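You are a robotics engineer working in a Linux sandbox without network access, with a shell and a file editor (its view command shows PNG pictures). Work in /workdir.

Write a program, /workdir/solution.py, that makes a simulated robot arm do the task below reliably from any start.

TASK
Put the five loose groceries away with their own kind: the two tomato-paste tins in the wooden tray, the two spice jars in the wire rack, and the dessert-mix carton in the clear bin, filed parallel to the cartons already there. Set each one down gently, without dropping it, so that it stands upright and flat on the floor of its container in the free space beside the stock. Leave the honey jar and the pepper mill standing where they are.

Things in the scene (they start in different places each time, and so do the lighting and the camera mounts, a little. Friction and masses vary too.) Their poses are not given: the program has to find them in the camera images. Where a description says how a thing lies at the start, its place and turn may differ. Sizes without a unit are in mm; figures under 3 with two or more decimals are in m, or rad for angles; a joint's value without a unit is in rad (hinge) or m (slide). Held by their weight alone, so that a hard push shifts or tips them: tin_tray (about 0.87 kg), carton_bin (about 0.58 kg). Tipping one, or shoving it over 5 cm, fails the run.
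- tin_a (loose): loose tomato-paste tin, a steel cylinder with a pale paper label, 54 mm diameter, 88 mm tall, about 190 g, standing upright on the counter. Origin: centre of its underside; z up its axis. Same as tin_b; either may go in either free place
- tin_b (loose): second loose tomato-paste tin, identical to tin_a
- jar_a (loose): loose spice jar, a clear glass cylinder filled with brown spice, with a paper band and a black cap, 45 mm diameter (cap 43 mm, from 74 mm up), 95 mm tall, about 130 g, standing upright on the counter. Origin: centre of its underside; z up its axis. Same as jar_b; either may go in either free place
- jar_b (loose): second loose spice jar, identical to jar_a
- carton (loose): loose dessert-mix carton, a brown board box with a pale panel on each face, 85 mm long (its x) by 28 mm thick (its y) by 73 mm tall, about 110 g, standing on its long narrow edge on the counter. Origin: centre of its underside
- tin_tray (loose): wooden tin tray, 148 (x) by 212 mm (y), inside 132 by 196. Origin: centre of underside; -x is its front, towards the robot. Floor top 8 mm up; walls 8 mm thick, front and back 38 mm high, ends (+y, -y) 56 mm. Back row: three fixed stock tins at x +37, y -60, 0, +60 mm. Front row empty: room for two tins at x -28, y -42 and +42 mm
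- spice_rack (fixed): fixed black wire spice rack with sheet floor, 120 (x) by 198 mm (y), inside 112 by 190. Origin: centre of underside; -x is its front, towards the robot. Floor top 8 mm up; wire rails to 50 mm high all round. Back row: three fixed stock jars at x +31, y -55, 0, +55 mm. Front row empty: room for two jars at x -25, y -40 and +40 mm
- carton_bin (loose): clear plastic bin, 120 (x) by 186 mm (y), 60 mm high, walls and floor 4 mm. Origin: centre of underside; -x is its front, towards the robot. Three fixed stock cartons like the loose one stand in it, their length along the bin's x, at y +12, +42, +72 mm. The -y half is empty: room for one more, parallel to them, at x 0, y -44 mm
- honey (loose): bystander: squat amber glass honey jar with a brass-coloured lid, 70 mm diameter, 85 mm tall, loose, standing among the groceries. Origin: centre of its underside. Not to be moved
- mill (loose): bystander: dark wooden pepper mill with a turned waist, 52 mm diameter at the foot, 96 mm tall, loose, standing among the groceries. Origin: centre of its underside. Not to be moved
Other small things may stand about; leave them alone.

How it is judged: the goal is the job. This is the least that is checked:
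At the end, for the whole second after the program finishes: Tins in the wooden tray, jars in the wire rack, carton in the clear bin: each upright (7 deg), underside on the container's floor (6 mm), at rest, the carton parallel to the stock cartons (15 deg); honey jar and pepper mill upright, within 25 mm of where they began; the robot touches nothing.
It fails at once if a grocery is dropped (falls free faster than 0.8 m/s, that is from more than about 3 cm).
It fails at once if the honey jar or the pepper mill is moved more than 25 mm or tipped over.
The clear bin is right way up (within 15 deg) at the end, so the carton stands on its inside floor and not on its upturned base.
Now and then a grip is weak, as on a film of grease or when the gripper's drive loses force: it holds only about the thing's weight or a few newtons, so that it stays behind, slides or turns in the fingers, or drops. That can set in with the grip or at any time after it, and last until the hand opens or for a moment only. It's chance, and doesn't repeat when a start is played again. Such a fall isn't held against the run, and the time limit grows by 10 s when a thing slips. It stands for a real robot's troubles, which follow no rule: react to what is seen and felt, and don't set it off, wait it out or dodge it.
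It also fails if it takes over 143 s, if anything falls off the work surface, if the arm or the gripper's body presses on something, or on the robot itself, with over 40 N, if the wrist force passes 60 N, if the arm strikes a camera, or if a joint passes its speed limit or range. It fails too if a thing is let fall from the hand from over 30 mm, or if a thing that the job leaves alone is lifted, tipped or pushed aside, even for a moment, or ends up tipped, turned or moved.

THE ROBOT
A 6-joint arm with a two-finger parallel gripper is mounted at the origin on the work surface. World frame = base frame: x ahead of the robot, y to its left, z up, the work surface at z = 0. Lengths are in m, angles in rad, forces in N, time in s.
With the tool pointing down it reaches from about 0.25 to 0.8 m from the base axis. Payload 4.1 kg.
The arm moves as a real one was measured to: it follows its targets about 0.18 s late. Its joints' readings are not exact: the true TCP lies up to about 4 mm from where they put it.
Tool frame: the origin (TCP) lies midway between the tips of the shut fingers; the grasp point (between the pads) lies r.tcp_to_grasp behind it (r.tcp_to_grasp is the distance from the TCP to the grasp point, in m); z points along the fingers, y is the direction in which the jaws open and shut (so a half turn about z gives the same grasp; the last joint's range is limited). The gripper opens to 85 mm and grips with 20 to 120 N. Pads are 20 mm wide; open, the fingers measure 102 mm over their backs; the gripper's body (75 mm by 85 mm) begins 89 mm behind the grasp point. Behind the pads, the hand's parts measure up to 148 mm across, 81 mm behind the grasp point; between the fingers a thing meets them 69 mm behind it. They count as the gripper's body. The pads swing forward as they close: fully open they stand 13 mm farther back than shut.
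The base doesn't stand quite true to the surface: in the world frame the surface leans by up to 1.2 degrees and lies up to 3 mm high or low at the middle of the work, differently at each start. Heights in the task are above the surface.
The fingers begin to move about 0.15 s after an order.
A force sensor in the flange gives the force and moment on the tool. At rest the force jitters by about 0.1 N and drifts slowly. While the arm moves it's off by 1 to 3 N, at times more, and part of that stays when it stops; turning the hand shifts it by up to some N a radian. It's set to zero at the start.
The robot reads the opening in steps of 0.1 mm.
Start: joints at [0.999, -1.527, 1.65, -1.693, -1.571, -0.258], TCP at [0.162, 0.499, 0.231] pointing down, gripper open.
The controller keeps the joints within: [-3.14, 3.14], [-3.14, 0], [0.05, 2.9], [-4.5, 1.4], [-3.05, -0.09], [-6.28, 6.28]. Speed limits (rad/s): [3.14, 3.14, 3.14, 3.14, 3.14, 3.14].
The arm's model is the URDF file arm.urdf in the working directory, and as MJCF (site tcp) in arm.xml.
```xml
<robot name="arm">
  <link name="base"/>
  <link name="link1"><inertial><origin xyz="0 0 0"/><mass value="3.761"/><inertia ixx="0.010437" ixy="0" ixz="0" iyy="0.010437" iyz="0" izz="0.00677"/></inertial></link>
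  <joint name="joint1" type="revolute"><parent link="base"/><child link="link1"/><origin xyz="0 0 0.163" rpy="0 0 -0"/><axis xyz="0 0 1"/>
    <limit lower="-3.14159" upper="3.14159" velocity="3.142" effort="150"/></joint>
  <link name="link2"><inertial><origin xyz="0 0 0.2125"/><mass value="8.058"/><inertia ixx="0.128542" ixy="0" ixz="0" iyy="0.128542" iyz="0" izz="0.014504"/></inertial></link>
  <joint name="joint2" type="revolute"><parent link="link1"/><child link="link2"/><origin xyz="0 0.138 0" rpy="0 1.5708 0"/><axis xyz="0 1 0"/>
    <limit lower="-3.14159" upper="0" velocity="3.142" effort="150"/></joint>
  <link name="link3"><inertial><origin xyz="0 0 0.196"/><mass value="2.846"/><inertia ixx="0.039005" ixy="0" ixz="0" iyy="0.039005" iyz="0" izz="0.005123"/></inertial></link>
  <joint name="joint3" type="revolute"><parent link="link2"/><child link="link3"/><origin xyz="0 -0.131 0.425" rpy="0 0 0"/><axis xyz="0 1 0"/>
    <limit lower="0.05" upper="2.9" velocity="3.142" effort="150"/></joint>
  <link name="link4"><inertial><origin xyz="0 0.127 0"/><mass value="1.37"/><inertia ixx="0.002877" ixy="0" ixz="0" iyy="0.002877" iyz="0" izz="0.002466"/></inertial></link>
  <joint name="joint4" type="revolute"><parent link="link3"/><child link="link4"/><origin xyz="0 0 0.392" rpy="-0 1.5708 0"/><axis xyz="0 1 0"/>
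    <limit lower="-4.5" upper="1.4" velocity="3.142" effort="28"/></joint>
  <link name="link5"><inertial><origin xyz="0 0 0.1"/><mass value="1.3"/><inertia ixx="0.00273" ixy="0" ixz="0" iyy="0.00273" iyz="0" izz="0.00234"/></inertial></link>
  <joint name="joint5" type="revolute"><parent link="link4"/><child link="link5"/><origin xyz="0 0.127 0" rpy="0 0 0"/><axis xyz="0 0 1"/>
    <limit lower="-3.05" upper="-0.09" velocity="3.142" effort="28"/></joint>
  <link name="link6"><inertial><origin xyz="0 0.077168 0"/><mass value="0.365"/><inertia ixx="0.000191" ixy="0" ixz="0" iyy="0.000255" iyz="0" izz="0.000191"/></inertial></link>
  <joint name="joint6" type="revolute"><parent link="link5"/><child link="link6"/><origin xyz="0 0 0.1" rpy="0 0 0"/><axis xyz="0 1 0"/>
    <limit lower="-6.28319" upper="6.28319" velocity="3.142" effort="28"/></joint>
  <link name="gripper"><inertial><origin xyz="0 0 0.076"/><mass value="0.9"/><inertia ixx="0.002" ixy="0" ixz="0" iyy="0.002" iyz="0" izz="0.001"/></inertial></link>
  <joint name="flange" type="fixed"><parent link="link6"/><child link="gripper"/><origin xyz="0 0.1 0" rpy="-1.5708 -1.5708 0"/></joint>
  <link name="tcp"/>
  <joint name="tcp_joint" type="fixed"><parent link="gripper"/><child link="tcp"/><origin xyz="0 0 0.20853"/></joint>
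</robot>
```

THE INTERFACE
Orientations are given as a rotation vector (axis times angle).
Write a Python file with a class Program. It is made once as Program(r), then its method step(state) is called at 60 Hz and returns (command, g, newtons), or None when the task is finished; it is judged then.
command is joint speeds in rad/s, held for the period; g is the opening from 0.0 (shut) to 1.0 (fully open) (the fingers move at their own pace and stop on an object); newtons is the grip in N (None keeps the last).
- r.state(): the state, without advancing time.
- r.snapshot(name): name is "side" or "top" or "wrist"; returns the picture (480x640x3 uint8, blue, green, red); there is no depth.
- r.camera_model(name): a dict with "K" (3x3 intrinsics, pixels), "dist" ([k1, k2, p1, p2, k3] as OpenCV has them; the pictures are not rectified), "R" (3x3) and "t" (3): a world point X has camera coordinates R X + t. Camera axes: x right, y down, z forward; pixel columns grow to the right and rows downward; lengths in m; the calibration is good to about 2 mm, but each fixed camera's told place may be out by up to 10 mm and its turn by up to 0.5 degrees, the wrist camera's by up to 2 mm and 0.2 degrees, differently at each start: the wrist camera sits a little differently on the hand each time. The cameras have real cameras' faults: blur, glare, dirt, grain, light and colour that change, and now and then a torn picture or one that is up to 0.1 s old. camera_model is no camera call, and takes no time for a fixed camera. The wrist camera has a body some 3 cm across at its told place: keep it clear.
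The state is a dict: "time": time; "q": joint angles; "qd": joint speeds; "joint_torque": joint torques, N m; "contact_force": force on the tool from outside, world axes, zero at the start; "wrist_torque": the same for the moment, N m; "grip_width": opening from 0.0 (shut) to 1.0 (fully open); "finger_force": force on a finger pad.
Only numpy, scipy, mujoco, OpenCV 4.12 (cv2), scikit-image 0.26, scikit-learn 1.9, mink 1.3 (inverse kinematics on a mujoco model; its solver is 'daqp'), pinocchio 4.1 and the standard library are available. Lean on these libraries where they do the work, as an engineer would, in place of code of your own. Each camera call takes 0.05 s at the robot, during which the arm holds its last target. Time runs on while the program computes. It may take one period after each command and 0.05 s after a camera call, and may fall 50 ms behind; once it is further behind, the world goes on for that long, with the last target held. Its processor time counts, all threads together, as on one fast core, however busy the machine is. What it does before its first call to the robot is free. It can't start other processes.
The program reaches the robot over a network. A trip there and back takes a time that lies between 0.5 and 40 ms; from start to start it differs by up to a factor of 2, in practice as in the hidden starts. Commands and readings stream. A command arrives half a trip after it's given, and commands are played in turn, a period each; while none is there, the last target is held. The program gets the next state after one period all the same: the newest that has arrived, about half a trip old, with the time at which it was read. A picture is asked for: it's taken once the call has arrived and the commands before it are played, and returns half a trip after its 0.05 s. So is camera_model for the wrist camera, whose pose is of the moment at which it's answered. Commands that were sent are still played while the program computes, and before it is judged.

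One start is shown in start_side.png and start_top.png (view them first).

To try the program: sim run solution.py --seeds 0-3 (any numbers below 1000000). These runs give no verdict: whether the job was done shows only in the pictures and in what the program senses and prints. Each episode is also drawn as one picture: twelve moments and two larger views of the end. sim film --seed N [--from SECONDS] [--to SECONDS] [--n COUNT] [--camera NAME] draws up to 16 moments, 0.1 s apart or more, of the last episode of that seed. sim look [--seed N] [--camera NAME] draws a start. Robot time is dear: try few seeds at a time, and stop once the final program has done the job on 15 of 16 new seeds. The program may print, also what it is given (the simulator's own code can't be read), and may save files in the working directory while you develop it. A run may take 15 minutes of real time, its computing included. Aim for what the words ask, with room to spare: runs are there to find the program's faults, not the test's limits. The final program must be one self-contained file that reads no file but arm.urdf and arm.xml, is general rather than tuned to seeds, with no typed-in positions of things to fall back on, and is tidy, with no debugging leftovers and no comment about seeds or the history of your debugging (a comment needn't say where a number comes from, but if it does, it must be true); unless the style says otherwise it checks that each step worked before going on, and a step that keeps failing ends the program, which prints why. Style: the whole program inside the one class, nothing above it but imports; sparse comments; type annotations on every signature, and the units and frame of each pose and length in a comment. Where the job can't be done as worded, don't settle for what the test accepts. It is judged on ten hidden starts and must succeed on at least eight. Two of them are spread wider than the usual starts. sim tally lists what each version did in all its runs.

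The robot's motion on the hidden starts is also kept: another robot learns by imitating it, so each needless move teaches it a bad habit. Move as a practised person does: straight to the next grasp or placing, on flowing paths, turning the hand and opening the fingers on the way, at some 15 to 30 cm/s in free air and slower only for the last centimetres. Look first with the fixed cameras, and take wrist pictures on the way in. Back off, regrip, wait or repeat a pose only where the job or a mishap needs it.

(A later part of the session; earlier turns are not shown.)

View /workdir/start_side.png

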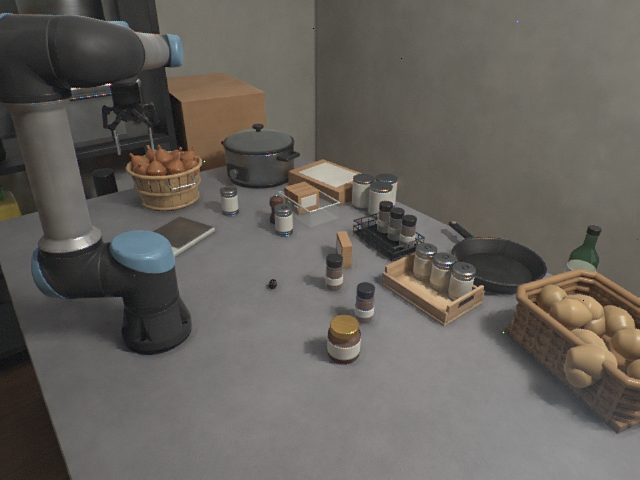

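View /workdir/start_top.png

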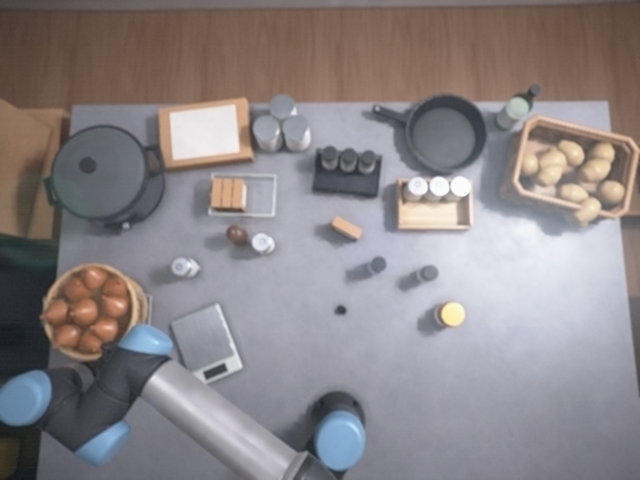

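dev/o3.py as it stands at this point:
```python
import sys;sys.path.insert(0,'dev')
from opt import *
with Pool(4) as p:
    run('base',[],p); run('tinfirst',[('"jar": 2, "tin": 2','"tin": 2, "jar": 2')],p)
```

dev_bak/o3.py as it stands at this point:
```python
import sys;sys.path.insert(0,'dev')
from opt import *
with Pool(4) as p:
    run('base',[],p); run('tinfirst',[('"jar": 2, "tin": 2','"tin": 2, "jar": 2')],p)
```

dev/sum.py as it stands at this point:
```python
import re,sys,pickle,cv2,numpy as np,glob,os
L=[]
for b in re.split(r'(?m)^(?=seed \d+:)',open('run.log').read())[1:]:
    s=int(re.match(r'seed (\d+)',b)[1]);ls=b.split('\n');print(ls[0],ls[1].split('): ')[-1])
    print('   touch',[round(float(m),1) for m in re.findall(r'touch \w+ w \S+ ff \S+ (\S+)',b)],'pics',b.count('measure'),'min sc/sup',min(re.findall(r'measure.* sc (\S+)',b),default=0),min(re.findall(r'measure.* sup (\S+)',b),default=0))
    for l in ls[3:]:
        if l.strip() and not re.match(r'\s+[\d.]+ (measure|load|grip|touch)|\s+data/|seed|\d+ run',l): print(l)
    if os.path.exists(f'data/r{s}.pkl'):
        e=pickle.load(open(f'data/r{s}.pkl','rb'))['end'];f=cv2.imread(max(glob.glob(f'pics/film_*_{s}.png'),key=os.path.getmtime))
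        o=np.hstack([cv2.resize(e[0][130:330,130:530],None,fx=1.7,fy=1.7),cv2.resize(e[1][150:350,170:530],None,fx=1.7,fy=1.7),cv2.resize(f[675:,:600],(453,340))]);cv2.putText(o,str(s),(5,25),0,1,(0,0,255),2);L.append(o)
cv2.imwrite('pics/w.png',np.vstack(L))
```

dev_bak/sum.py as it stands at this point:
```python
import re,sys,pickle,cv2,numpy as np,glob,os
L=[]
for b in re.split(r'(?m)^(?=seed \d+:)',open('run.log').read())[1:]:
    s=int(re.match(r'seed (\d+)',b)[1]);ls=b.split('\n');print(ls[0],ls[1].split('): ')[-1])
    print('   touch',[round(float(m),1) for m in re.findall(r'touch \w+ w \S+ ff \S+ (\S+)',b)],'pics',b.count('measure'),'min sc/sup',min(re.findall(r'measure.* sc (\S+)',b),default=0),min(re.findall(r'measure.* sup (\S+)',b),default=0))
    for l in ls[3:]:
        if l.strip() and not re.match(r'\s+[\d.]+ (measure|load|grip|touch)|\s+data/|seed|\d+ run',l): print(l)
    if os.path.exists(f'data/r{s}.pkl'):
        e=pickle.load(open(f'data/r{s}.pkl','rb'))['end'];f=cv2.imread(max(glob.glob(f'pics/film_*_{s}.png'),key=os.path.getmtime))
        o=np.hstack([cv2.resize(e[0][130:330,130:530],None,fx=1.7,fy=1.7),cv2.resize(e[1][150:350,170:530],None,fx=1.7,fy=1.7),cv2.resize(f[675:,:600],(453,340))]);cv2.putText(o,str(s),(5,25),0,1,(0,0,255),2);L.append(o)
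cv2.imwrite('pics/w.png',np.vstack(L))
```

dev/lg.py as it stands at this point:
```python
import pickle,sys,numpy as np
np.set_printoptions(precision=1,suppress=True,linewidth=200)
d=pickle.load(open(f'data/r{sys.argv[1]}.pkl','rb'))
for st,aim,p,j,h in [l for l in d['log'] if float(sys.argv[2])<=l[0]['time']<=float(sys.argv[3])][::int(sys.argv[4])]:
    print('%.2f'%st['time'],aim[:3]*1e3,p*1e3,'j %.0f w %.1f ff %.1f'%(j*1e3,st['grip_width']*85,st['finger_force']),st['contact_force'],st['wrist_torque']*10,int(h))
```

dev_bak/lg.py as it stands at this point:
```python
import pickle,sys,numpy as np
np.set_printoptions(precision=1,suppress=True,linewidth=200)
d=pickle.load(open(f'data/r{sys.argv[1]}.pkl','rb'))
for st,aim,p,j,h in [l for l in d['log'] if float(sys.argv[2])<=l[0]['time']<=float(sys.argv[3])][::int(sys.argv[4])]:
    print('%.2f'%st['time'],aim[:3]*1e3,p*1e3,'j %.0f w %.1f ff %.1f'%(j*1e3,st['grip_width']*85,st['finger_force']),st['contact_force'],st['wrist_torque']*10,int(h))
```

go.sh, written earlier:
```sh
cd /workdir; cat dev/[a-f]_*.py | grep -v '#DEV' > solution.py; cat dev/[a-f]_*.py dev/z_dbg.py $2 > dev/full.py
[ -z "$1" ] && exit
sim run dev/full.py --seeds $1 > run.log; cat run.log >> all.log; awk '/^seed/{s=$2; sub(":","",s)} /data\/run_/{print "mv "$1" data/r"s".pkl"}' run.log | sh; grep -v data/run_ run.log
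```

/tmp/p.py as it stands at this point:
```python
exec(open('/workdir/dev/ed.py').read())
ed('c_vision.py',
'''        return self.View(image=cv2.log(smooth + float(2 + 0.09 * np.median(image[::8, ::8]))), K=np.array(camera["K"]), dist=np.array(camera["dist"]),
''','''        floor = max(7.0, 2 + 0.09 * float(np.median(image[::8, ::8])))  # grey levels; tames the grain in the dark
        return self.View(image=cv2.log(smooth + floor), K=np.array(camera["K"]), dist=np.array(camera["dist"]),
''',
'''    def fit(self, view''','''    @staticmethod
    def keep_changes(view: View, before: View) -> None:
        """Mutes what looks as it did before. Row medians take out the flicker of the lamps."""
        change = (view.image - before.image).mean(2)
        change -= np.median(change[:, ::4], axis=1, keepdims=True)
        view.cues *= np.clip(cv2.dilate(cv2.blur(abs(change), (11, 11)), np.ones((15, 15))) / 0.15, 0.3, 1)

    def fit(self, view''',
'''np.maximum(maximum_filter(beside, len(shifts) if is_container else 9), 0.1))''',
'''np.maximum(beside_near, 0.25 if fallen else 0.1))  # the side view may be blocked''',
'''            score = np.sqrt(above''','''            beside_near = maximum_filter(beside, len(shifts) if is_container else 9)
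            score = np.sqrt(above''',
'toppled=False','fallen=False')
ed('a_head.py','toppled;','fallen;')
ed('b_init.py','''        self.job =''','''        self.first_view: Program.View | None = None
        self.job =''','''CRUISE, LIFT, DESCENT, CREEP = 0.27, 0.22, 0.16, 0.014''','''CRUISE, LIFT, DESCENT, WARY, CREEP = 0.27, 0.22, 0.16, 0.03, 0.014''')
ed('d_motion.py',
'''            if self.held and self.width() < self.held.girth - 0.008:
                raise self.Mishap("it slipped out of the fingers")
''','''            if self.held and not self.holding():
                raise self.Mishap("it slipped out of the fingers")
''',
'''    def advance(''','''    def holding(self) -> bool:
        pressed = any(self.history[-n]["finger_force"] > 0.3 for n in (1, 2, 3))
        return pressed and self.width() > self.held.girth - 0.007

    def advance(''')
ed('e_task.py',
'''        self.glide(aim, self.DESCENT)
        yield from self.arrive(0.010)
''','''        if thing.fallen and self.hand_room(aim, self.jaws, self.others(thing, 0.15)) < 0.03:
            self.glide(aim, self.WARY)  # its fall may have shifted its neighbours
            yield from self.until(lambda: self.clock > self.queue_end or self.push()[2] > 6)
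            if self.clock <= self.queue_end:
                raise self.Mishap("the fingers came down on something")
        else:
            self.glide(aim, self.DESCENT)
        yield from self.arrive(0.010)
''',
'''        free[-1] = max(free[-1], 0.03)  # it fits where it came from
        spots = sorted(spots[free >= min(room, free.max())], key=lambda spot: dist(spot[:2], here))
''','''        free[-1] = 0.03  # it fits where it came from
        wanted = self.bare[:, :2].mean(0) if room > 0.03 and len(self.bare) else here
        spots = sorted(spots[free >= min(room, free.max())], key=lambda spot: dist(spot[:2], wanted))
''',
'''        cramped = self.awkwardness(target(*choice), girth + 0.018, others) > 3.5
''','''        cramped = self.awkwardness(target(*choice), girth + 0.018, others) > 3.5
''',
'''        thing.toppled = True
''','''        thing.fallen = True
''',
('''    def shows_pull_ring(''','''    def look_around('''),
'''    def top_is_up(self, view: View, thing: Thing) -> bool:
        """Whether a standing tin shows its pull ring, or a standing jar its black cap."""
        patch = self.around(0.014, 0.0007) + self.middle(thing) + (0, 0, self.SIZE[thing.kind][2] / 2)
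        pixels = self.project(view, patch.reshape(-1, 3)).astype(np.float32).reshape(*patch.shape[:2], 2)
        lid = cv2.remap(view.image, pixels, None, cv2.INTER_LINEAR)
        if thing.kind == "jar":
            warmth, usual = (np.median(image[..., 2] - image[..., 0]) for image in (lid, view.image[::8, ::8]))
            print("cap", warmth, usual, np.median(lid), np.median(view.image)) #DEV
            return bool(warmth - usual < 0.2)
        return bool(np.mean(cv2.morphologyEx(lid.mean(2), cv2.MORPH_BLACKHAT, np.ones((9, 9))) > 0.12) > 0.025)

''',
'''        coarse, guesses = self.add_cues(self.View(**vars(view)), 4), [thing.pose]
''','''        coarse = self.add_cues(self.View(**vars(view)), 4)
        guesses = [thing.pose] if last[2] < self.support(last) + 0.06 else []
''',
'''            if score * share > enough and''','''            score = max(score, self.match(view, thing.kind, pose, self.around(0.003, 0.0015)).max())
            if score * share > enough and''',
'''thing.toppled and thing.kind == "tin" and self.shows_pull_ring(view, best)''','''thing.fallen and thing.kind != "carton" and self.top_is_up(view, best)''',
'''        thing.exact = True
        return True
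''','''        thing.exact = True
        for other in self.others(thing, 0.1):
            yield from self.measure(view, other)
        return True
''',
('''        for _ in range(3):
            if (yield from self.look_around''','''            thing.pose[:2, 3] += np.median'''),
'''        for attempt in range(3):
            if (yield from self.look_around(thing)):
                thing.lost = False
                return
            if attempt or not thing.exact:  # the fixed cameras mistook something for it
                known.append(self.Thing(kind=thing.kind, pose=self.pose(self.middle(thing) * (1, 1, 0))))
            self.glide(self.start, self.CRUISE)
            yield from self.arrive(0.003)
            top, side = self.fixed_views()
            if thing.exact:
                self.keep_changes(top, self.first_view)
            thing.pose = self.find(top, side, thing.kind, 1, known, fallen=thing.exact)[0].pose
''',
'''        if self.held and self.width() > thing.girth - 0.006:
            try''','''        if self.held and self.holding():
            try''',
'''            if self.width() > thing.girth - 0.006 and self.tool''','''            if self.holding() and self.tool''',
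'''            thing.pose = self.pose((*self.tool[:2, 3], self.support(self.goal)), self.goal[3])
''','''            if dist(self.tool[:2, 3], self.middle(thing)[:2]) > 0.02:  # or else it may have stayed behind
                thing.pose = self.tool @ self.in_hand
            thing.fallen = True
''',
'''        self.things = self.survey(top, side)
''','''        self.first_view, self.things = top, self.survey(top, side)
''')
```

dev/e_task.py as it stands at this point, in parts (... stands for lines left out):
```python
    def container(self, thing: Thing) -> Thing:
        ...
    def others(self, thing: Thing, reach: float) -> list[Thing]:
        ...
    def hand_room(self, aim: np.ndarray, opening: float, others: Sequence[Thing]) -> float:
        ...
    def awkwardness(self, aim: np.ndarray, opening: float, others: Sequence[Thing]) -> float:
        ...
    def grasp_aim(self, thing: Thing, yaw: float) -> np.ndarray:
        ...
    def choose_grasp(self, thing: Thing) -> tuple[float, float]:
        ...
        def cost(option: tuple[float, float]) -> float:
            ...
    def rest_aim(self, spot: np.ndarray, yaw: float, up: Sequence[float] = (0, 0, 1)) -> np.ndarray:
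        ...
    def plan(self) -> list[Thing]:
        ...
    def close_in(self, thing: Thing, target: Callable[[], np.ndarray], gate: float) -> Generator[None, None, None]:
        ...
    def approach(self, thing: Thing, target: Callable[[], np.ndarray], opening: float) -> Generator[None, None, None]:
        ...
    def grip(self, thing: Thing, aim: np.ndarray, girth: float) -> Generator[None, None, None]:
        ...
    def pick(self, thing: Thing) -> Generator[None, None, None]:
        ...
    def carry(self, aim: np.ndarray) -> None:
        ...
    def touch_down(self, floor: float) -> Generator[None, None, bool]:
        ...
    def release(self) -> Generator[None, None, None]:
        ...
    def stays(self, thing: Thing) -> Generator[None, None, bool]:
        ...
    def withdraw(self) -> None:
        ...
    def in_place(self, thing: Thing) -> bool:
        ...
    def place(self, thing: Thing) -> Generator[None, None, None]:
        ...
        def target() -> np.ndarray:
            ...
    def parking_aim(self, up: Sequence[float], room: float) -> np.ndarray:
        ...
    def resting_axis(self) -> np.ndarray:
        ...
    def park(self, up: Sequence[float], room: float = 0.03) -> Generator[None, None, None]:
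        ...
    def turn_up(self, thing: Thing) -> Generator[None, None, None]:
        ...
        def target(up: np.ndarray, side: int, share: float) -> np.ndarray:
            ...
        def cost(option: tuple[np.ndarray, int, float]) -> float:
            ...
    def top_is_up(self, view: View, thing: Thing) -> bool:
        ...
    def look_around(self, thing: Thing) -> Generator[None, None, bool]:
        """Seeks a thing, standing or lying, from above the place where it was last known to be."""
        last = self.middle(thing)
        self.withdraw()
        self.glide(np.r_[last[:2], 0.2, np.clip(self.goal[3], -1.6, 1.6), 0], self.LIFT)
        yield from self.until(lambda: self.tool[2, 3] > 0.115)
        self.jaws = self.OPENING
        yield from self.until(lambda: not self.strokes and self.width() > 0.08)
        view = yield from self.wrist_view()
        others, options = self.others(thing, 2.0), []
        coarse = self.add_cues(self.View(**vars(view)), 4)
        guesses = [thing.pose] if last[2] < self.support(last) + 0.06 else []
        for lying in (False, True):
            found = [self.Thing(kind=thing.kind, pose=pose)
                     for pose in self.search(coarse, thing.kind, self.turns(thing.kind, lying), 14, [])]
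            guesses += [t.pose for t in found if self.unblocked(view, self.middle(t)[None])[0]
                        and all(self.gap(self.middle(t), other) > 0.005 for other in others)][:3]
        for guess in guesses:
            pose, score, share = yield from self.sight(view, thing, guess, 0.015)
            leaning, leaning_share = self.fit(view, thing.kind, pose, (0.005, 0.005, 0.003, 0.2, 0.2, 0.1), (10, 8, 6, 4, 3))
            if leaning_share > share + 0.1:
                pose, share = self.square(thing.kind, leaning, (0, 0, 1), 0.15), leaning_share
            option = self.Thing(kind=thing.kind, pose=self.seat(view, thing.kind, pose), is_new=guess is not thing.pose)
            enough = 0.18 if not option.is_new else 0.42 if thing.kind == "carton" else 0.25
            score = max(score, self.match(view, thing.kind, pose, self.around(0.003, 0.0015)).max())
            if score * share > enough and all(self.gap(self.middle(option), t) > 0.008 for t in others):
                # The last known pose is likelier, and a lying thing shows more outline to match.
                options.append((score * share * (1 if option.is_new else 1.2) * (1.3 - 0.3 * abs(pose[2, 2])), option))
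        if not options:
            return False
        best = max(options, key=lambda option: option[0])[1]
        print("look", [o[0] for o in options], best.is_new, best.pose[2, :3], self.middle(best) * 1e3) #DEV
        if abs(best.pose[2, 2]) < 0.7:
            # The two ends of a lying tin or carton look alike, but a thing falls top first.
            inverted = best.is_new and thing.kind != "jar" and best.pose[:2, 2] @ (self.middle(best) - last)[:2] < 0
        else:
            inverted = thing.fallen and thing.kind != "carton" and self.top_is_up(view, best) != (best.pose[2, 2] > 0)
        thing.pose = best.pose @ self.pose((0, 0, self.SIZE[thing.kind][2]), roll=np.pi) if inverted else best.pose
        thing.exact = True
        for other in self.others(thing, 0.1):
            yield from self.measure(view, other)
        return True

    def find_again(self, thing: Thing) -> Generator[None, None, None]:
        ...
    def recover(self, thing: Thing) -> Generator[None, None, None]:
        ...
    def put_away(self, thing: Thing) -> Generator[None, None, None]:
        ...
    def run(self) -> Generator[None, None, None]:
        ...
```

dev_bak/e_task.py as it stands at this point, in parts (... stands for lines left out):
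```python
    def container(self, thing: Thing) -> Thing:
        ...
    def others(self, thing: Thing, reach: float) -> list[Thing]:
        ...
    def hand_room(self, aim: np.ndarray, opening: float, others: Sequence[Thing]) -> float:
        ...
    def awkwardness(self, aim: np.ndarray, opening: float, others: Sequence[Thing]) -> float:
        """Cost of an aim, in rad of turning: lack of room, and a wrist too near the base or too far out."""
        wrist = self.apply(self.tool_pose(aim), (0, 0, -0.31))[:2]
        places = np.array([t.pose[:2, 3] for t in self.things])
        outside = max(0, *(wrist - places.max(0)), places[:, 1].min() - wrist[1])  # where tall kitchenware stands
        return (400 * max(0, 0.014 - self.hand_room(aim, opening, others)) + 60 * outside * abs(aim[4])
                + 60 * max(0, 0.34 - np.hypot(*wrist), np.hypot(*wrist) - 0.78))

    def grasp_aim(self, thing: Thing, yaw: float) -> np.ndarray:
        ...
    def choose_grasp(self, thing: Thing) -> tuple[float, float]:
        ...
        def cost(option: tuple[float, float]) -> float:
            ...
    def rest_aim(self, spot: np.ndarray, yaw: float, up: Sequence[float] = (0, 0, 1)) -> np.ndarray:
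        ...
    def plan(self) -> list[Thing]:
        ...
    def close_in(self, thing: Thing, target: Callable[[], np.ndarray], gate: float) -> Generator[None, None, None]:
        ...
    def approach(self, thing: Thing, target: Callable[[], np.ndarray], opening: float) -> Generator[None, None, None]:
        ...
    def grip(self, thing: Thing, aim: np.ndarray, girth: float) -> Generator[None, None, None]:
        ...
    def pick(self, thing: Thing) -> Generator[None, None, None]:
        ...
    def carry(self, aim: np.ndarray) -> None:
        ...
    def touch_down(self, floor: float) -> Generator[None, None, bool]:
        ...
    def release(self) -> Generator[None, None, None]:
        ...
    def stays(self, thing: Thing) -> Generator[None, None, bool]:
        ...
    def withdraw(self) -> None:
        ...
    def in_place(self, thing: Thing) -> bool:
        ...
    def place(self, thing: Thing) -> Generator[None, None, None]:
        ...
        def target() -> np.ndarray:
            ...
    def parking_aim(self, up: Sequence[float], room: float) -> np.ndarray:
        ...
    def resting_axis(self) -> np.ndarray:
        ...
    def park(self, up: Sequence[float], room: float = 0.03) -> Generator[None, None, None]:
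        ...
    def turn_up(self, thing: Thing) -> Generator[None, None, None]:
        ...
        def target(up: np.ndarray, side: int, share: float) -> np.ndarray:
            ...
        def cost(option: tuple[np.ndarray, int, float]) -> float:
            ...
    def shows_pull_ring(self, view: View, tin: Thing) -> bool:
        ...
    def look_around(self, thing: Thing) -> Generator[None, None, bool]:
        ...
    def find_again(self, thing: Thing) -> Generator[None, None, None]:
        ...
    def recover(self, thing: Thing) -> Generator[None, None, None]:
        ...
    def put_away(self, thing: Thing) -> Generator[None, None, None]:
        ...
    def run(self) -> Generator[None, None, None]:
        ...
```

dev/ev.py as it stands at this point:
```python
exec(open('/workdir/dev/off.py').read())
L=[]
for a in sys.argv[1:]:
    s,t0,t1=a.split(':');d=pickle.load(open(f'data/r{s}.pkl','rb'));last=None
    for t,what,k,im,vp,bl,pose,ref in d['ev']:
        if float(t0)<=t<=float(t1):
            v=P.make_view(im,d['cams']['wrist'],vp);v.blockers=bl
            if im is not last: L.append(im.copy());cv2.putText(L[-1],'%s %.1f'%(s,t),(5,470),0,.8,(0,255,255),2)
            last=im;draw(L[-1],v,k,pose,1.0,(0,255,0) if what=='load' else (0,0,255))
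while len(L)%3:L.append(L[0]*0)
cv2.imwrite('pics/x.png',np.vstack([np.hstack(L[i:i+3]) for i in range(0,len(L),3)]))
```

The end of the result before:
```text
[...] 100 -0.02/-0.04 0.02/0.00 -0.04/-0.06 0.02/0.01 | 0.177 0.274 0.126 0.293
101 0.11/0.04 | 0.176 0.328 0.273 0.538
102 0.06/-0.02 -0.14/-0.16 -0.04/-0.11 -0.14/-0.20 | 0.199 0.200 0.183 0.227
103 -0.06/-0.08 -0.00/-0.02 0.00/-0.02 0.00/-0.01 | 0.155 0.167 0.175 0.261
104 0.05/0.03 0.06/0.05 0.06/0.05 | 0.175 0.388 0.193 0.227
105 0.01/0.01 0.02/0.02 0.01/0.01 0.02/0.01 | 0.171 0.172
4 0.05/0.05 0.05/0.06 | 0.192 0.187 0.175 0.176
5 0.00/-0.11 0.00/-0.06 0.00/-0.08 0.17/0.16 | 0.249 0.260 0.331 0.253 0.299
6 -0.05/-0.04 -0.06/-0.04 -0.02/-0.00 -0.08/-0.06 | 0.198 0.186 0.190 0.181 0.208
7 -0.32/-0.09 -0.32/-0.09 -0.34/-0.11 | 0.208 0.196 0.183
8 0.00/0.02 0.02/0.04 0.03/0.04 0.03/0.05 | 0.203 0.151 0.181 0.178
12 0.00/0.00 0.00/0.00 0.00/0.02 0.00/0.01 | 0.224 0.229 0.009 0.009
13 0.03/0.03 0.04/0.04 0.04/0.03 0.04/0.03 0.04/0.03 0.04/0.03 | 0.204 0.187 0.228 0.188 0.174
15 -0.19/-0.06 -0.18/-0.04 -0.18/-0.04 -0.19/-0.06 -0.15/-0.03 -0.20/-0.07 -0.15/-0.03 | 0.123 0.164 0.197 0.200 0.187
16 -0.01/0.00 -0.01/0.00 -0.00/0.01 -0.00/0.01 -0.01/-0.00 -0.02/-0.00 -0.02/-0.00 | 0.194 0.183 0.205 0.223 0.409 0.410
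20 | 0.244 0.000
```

```bash
cd /workdir; sim film --seed 18 --camera wrist --from 7.5 --to 8.6 --n 3
```

```text
picture: /workdir/pics/part_3_18.png
```

View /workdir/pics/part_3_18.png

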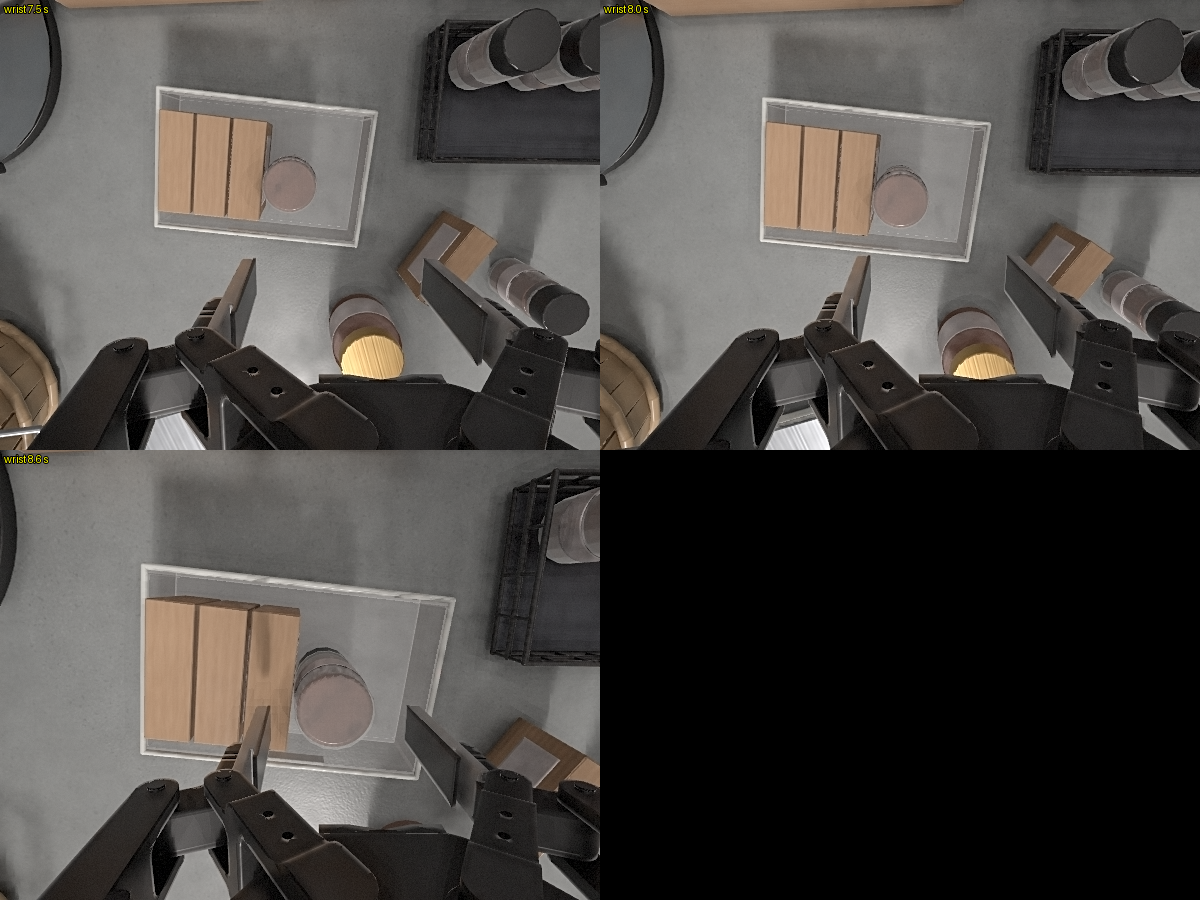

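```bash
cd /workdir; cat > /tmp/p.py <<'E'
exec(open('/workdir/dev/ed.py').read())
ed('e_task.py','warmth - usual < 0.2','warmth - usual < 0.12','> 0.12) > 0.025)','> 0.12) > 0.05)',
'''            inverted = thing.fallen and thing.kind != "carton" and self.top_is_up(view, best) != (best.pose[2, 2] > 0)
''','''            in_doubt = thing.fallen and (thing.kind == "tin" or (thing.kind == "jar" and best.is_new))
            inverted = in_doubt and self.top_is_up(view, best) != (best.pose[2, 2] > 0)
''',
'''        return (400 * max(0, 0.014 - self.hand_room(aim, opening, others)) + 60 * outside * abs(aim[4])
                + 60 * max(0, 0.34 - np.hypot(*wrist), np.hypot(*wrist) - 0.78))
''','''        crowding = np.interp(self.hand_room(aim, opening, others), (0, 0.004, 0.014), (16, 4, 0))
        return crowding + 60 * outside * abs(aim[4]) + 60 * max(0, 0.34 - np.hypot(*wrist), np.hypot(*wrist) - 0.78)
''')
E
python3 /tmp/p.py; python3 dev/o3.py | head -1; sh dev/go.sh 19-22 dev/h_drop.py >/dev/null; python3 dev/sum.py
```

View /workdir/pics/w.png

```text
base        bin 0.23 0.30 0.38 | mill 0.10 0.16 0.32 | carton 0.07 0.23 0.40 | jar 0.09 0.13 0.28 | tin 0.08 0.14 0.24 | [(1, 'jar')]
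seed 19: ran (68.79 s, 2.44 s of it while the program computed) {'wrist_N': 34.41, 'joint_speed': 0.41}
   touch [0.5] pics 117 min sc/sup 0.00 0.00
    DROP 7.0167 [501.3 -46.1 179. ]
    jar: it slipped out of the fingers
       at 7.2333
    look [np.float64(0.31211116313934323), np.float64(0.2660668194293976)] True [0. 0. 1.] [538.3 -70.6  47.6]
    cap -0.11117697 -0.00032126904 2.3946037 2.8678381
    jar: the fingers did not close on it
       at 11.95
    look [np.float64(0.34426829400269876), np.float64(0.28583058944115275)] False [0. 0. 1.] [536.6 -51.2  49.1]
    jar: the fingers did not close on it
       at 17.2833
    look [np.float64(0.29866841939779426), np.float64(0.2585632051482345)] False [0. 0. 1.] [546.6 -51.2  49.4]
    jar: the fingers did not close on it
       at 22.5917
    look [np.float64(0.31507157501967054), np.float64(0.33998413383960724)] True [0. 1. 0.] [ 430.2 -171.1   23. ]
    jar: the fingers came down on something
       at 28.8083
    look [np.float64(0.32048971205949783), np.float64(0.35002876818180084)] True [0. 0. 1.] [526.5 -82.7  48.8]
    cap -0.060352325 -0.022839308 2.4238029 3.1134777
    jar: the fingers did not close on it
       at 34.775
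    look [np.float64(0.3597288727760315), np.float64(0.2647054835931579)] False [0. 0. 1.] [537.6 -49.9  48.8]
    jar: the fingers did not close on it
       at 40.4667
    look [np.float64(0.26169407972648956), np.float64(0.34824801981449127)] True [0. 1. 0.] [ 430.5 -171.3   22.6]
    jar: the wrist camera does not show the jar
       at 44.5083
    look [np.float64(0.29546799808740615), np.float64(0.31218578418095905), np.float64(0.3468394011259079)] True [ 0.  1. -0.] [ 429.6 -190.7   22.7]
    look [np.float64(0.6518676125484963), np.float64(0.5762476325035095)] False [-0.  0.  1.] [ 430.  -188.8   48.3]
    jar: the grip is weak
       at 67.3
    Stopped: a jar could not be put away: the grip is weak.
seed 20: ran (13.23 s, 1.35 s of it while the program computed) {'wrist_N': 5.8, 'joint_speed': 0.23}
   touch [] pics 16 min sc/sup 0.16 0.15
    DROP 5.35 [403.1 320.5 171.9]
    tin: it slipped out of the fingers
       at 5.5667
    look [np.float64(0.6255185961723327), np.float64(0.5273789256811142)] False [0. 1. 0.] [386.4 158.2  27.9]
    Stopped: a toppled tin lies too close to a bystander.
seed 21: ran (68.0 s, 2.33 s of it while the program computed) {'wrist_N': 39.73, 'joint_speed': 0.51}
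   touch [] pics 103 min sc/sup 0.08 0.21
    DROP 6.7167 [445.5 -45.7 171.9]
    tin: it slipped out of the fingers
       at 6.9333
    look [np.float64(0.29708636931653293)] True [0. 0. 1.] [ 414.4 -110.1   44. ]
    tin: the fingers came down on something
       at 10.2667
    look [np.float64(0.2701952170241963)] False [ 0. -0.  1.] [ 383.6 -212.4   43.7]
    tin: the wrist camera does not show the tin
       at 22.0333
    look [np.float64(0.3391845770504164)] True [0. 0. 1.] [447.4 -82.8  45.4]
    tin: the fingers came down on something
       at 27.7333
    look [np.float64(0.43573301136493686)] True [0. 1. 0.] [ 652.8 -178.8   33.9]
    tin: the fingers did not close on it
       at 36.525
    look [np.float64(0.4890160143375397), np.float64(0.3312430243939162)] True [0. 1. 0.] [ 680.6 -169.5   33.7]
    tin: the fingers came down on something
       at 42.275
    look [np.float64(0.5396734416484833), np.float64(0.4455331742763519), np.float64(0.3418066829442978)] False [0. 1. 0.] [ 683.5 -175.4   34.9]
    tin: the fingers did not close on it
       at 48.1833
    look [np.float64(0.5384156495332718)] True [-0.  1. -0.] [ 682.8 -148.3   34.5]
    tin: the fingers did not close on it
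       at 54.3167
    look [np.float64(0.3374124884605408), np.float64(0.5212257620406477)] True [0. 1. 0.] [ 682.9 -127.5   34.1]
    tin: the fingers did not close on it
       at 60.4167
    look [np.float64(0.5816170904371474)] True [0. 1. 0.] [ 683.2 -102.6   34.7]
    tin: the fingers did not close on it
       at 66.525
    Stopped: a tin could not be put away: the fingers did not close on it.
seed 22: ran (119.91 s, 4.19 s of it while the program computed) {'wrist_N': 25.45, 'joint_speed': 0.44}
   touch [2.8, 5.3, -1.0, 0.2, -0.3] pics 152 min sc/sup 0.18 0.21
    DROP 5.5333 [467.8 272.5 142.2]
    jar: it slipped out of the fingers
       at 5.75
    look [np.float64(0.3549984484910965)] True [0. 1. 0.] [499.4 296.   22.1]
    jar: the fingers came down on something
       at 10.5667
    look [np.float64(0.4285369604825974), np.float64(0.2986110144473137), np.float64(0.353987255692482)] False [0. 1. 0.] [500.5 296.   20.4]
    look [np.float64(0.4054070681333542), np.float64(0.3442401993218983)] False [-0.  1. -0.] [359.7  81.9  20.9]
    look [np.float64(0.3888419568538666), np.float64(0.34232252836227417)] False [ 0. -0.  1.] [364.2  99.3  46.6]
    DROP 53.1833 [451.3 -98.7 158.2]
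    carton: it slipped out of the fingers
       at 53.4
    look [np.float64(1.1680155992507935)] True [0. 0. 1.] [498.1 -27.9  37.4]
    DROP 64.7167 [562.1 -23.  179.2]
    jar: it slipped out of the fingers
       at 65.025
    look [np.float64(0.3279926041939429), np.float64(0.39653326250472154)] True [0. 1. 0.] [607.3  57.5  30.7]
    jar: the fingers came down on something
       at 68.1917
    look [np.float64(0.28925284435164256), np.float64(0.26390684882525706)] False [0. 1. 0.] [522.7 271.1  21.8]
    jar: the fingers came down on something
       at 87.5167
    look [np.float64(0.30816952065059117), np.float64(0.2999492883682251)] False [0. 1. 0.] [534.  258.8  20.9]
    jar: the fingers came down on something
       at 92.8083
    look [np.float64(0.30899702548980706)] False [0. 1. 0.] [541.3 260.2  20.8]
    jar: the fingers came down on something
       at 98.1833
    look [np.float64(0.25609147548675537)] True [0. 0. 1.] [557.  186.1  46.7]
    cap -0.0002708435 -0.00019145012 1.9460317 2.3348465
    jar: the wrist camera does not show the jar
       at 102.2167
    Stopped: a jar is not to be found.
multiprocessing.pool.RemoteTraceback: 
"""
Traceback (most recent call last):
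  File "/workdir/dev/opt.py", line 11, in one
    assert x in src,x
           ^^^^^^^^
AssertionError: "jar": 2, "tin": 2
"""

The above exception was the direct cause of the following exception:

Traceback (most recent call last):
  File "/workdir/dev/o3.py", line 4, in <module>
    run('base',[],p); run('tinfirst',[('"jar": 2, "tin": 2','"tin": 2, "jar": 2')],p)
                      ~~~^^^^^^^^^^^^^^^^^^^^^^^^^^^^^^^^^^^^^^^^^^^^^^^^^^^^^^^^^^^^
  File "/workdir/dev/opt.py", line 20, in run
    R=pool.map(one,[(subs,s) for s in range(N)])
AssertionError: "jar": 2, "tin": 2
```

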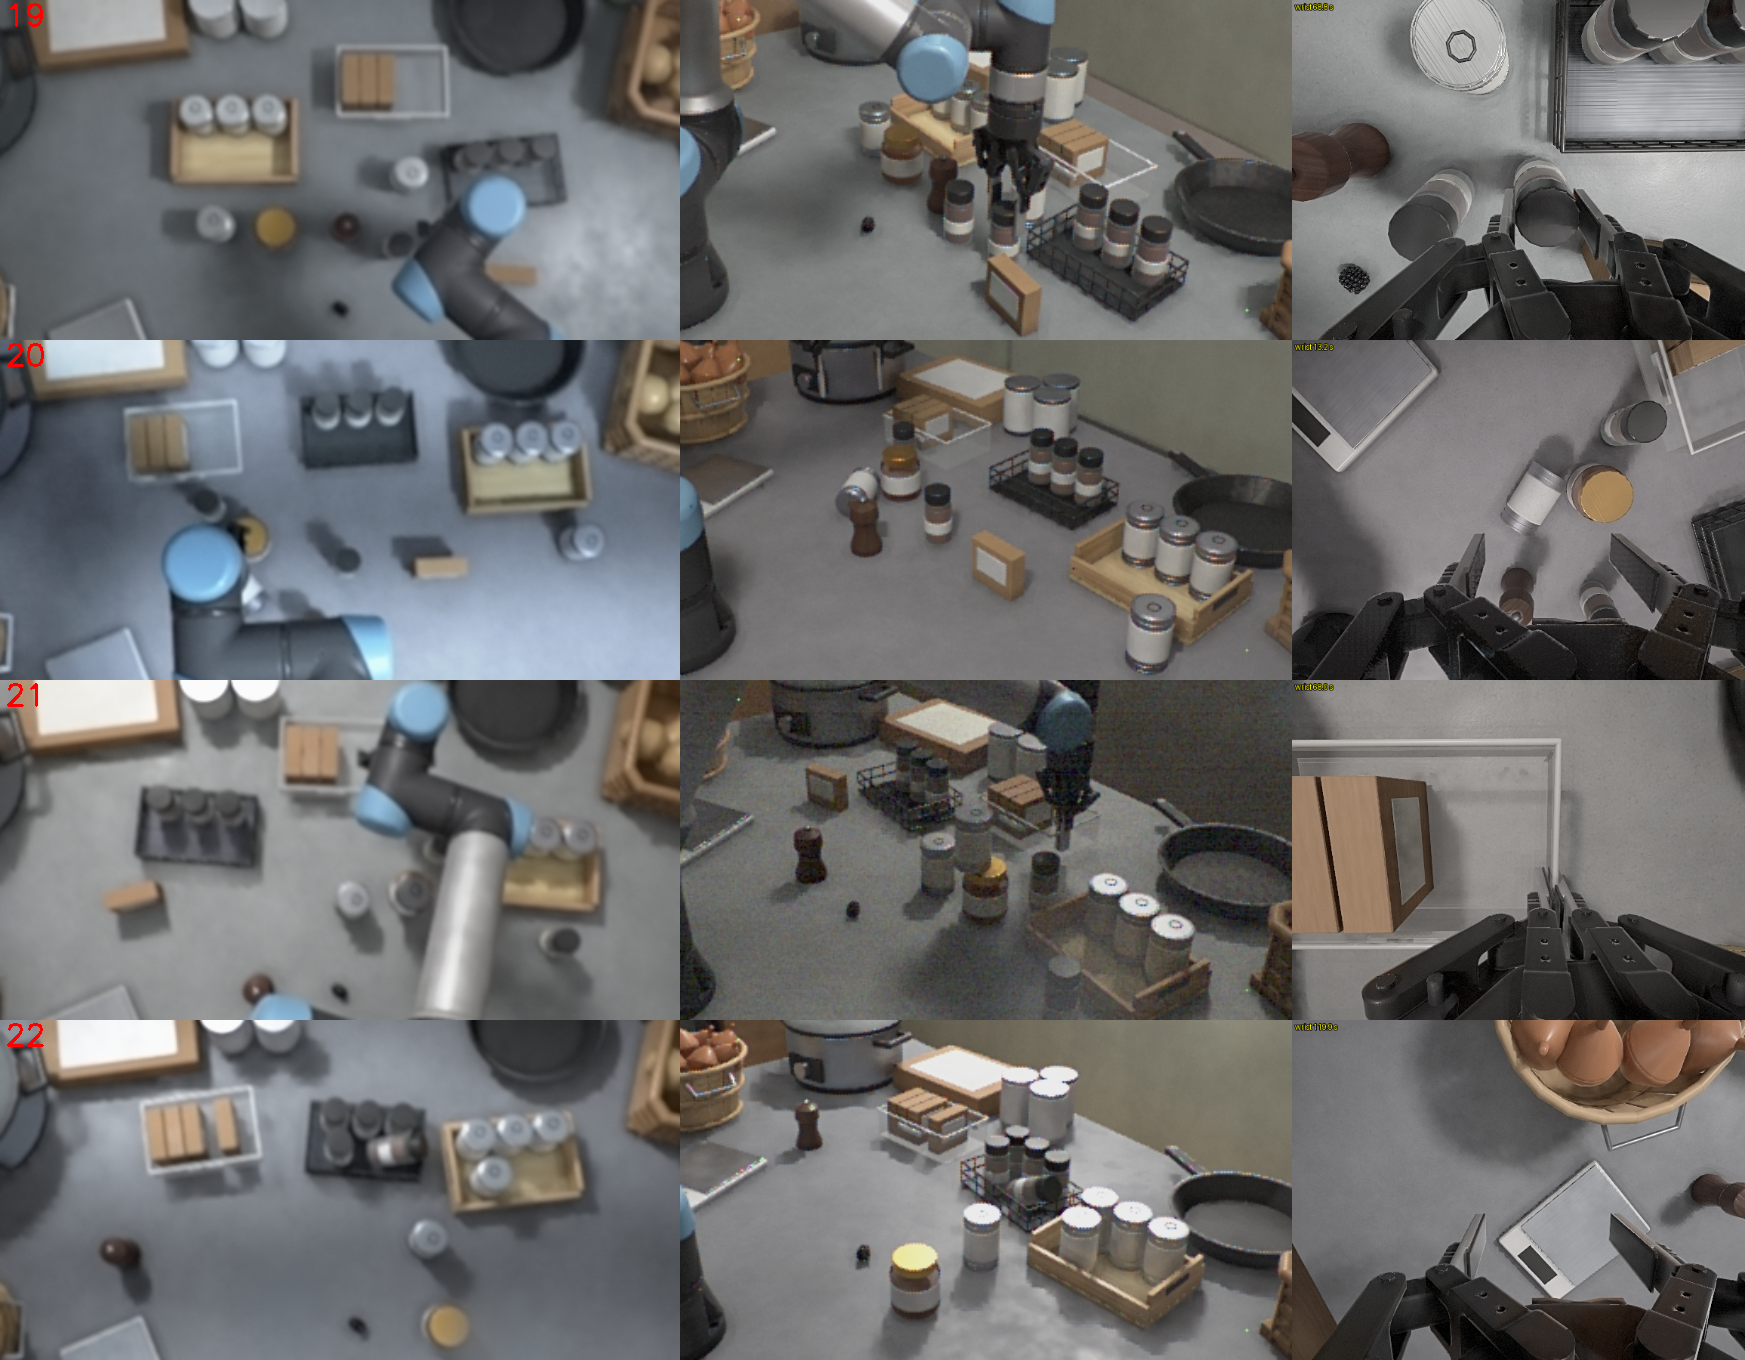

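```bash
cd /workdir; cat > dev/t16.py <<'E'
exec(open('/workdir/dev/off.py').read())
from collections import Counter
L=[];R=[]
for s in (12,13,14,15,16,17,19,20,21,22):
    d=pickle.load(open(f'data/r{s}.pkl','rb'));c=Counter(id(e[3]) for e in d['ev']);seen=[]
    for t,what,k,im,vp,bl,pose,ref in d['ev']:
        if c[id(im)]<4 or k not in P.HOME or what!='measure':continue
        v=P.add_cues(P.make_view(im,d['cams']['wrist'],vp),2);v.blockers=bl;sh=P.around(.003,.0015)
        e=P.match(v,k,pose,sh,0).max();col=P.match(v,k,pose,sh,1).max()/max(e,1e-3);su=P.fit(v,k,pose,(.002,.002,.001,0,0,.01),(2,))[1]
        m=P.apply(pose,(0,0,P.SIZE[k][2]/2))
        if e*(.4+.6*col)*su<.22 or any(i==id(im) and np.linalg.norm(m-x)<.006 for i,x in seen):continue
        seen.append((id(im),m))
        o=np.clip(im*(100/max(np.median(im),15)),0,255).astype(np.uint8);draw(o,v,k,pose,1.);u=P.project(v,m[None])[0]
        o=cv2.getRectSubPix(o,(170,170),(float(u[0]),float(u[1])))
        cv2.putText(o,'%d s%d %s'%(len(L),s,k),(2,12),0,.45,(0,255,255),1);cv2.putText(o,'e%.2f c%.2f s%.2f'%(e,col,su),(2,165),0,.5,(0,255,0),1);L.append(o)
while len(L)%11:L.append(L[0]*0)
cv2.imwrite('pics/x.png',np.vstack([np.hstack(L[i:i+11]) for i in range(0,len(L),11)]))
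E
python3 dev/t16.py; python3 dev/lg.py 22 10.2 10.8 4; python3 dev/lg.py 19 28.4 29 4
```

View /workdir/pics/x.png

```text
10.20 [502.7 310.4  60.3] [502.8 310.4  63.9] j 55 w 55.0 ff 0.0 [ 0.2 -0.3  0.2] [-0.1  0.1  0.2] 0
10.27 [502.7 310.4  58.3] [502.7 310.4  61.8] j 55 w 55.0 ff 0.0 [ 0.1 -0.2  0.3] [-0.1  0.   0.1] 0
10.33 [502.7 310.4  56.3] [502.8 310.4  59.9] j 55 w 55.0 ff 0.0 [-0.1 -1.1  1. ] [0.2 0.1 0. ] 0
10.40 [502.7 310.4  54.3] [502.7 310.4  57.9] j 55 w 55.0 ff 0.0 [ 0.6 -0.6 -0.2] [-0.1 -0.2 -0. ] 0
10.47 [502.7 310.4  52.3] [502.7 310.4  55.8] j 55 w 55.0 ff 0.0 [0.7 0.1 0.1] [ 0. -0. -0.] 0
10.53 [502.7 310.4  50.3] [502.7 310.4  53.8] j 55 w 55.0 ff 0.1 [-0.3 -0.9  0.3] [ 0.  -0.1  0.1] 0
10.60 [503.  310.4  53.1] [503.3 310.5  52.7] j 71 w 55.0 ff 11.8 [-6.4 -2.7 23.6] [-6.4 11.6 -0.6] 0
10.67 [503.  310.4  53.1] [503.8 310.8  52.6] j 71 w 55.0 ff 11.9 [-6.8 -1.2 23.8] [-4.4 12.2 -0.5] 0
10.73 [503.  310.4  53.1] [503.6 310.8  53. ] j 71 w 55.5 ff 5.5 [-5.4  1.  11.2] [ 3.8 12.7  0.1] 0
10.80 [503.  310.4  53.1] [503.1 310.6  52.7] j 71 w 64.6 ff 0.0 [ 0.2 -0.5  1. ] [-0.1  0.2  0. ] 0
28.41 [ 471.5 -169.4   51.6] [ 471.5 -169.4   55.1] j 55 w 55.0 ff 0.0 [ 0.8 -0.9  0. ] [ 0.  -0.   0.1] 0
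28.48 [ 471.5 -169.4   49.6] [ 471.5 -169.4   53.1] j 55 w 55.0 ff 0.0 [ 1.8 -0.7 -0.5] [ 0.  -0.2  0.1] 0
28.54 [ 471.5 -169.4   47.6] [ 471.5 -169.4   51.1] j 55 w 55.0 ff 0.0 [ 1.7 -0.6 -0.9] [-0.1 -0.2  0.1] 0
28.61 [ 471.5 -169.4   45.6] [ 471.5 -169.4   49.1] j 55 w 55.0 ff 0.0 [ 1.5 -0.2 -0.6] [ 0.  -0.2  0. ] 0
28.68 [ 471.5 -169.4   43.6] [ 471.5 -169.4   47.1] j 55 w 55.0 ff 0.0 [ 1.2 -1.1 -0.7] [-0.  -0.2  0.2] 0
28.74 [ 471.5 -169.4   41.6] [ 471.6 -169.4   45.1] j 55 w 55.0 ff 0.0 [ 1.  -1.1 -0.9] [-0.1 -0.3  0.1] 0
28.81 [ 471.6 -169.4   41.2] [ 471.7 -169.5   43.3] j 71 w 55.0 ff 8.3 [-3.1  1.3 15.2] [ 1.8 10.5 -0.9] 0
28.88 [ 471.7 -169.5   43.3] [ 472.1 -170.    42.4] j 71 w 55.0 ff 19.6 [-12.3   8.5  37.4] [13.2 34.5 -3. ] 0
28.94 [ 471.7 -169.5   43.3] [ 472.  -169.9   42.7] j 71 w 55.0 ff 12.2 [-8.9  6.1 23.2] [11.  25.6 -2.1] 0
```

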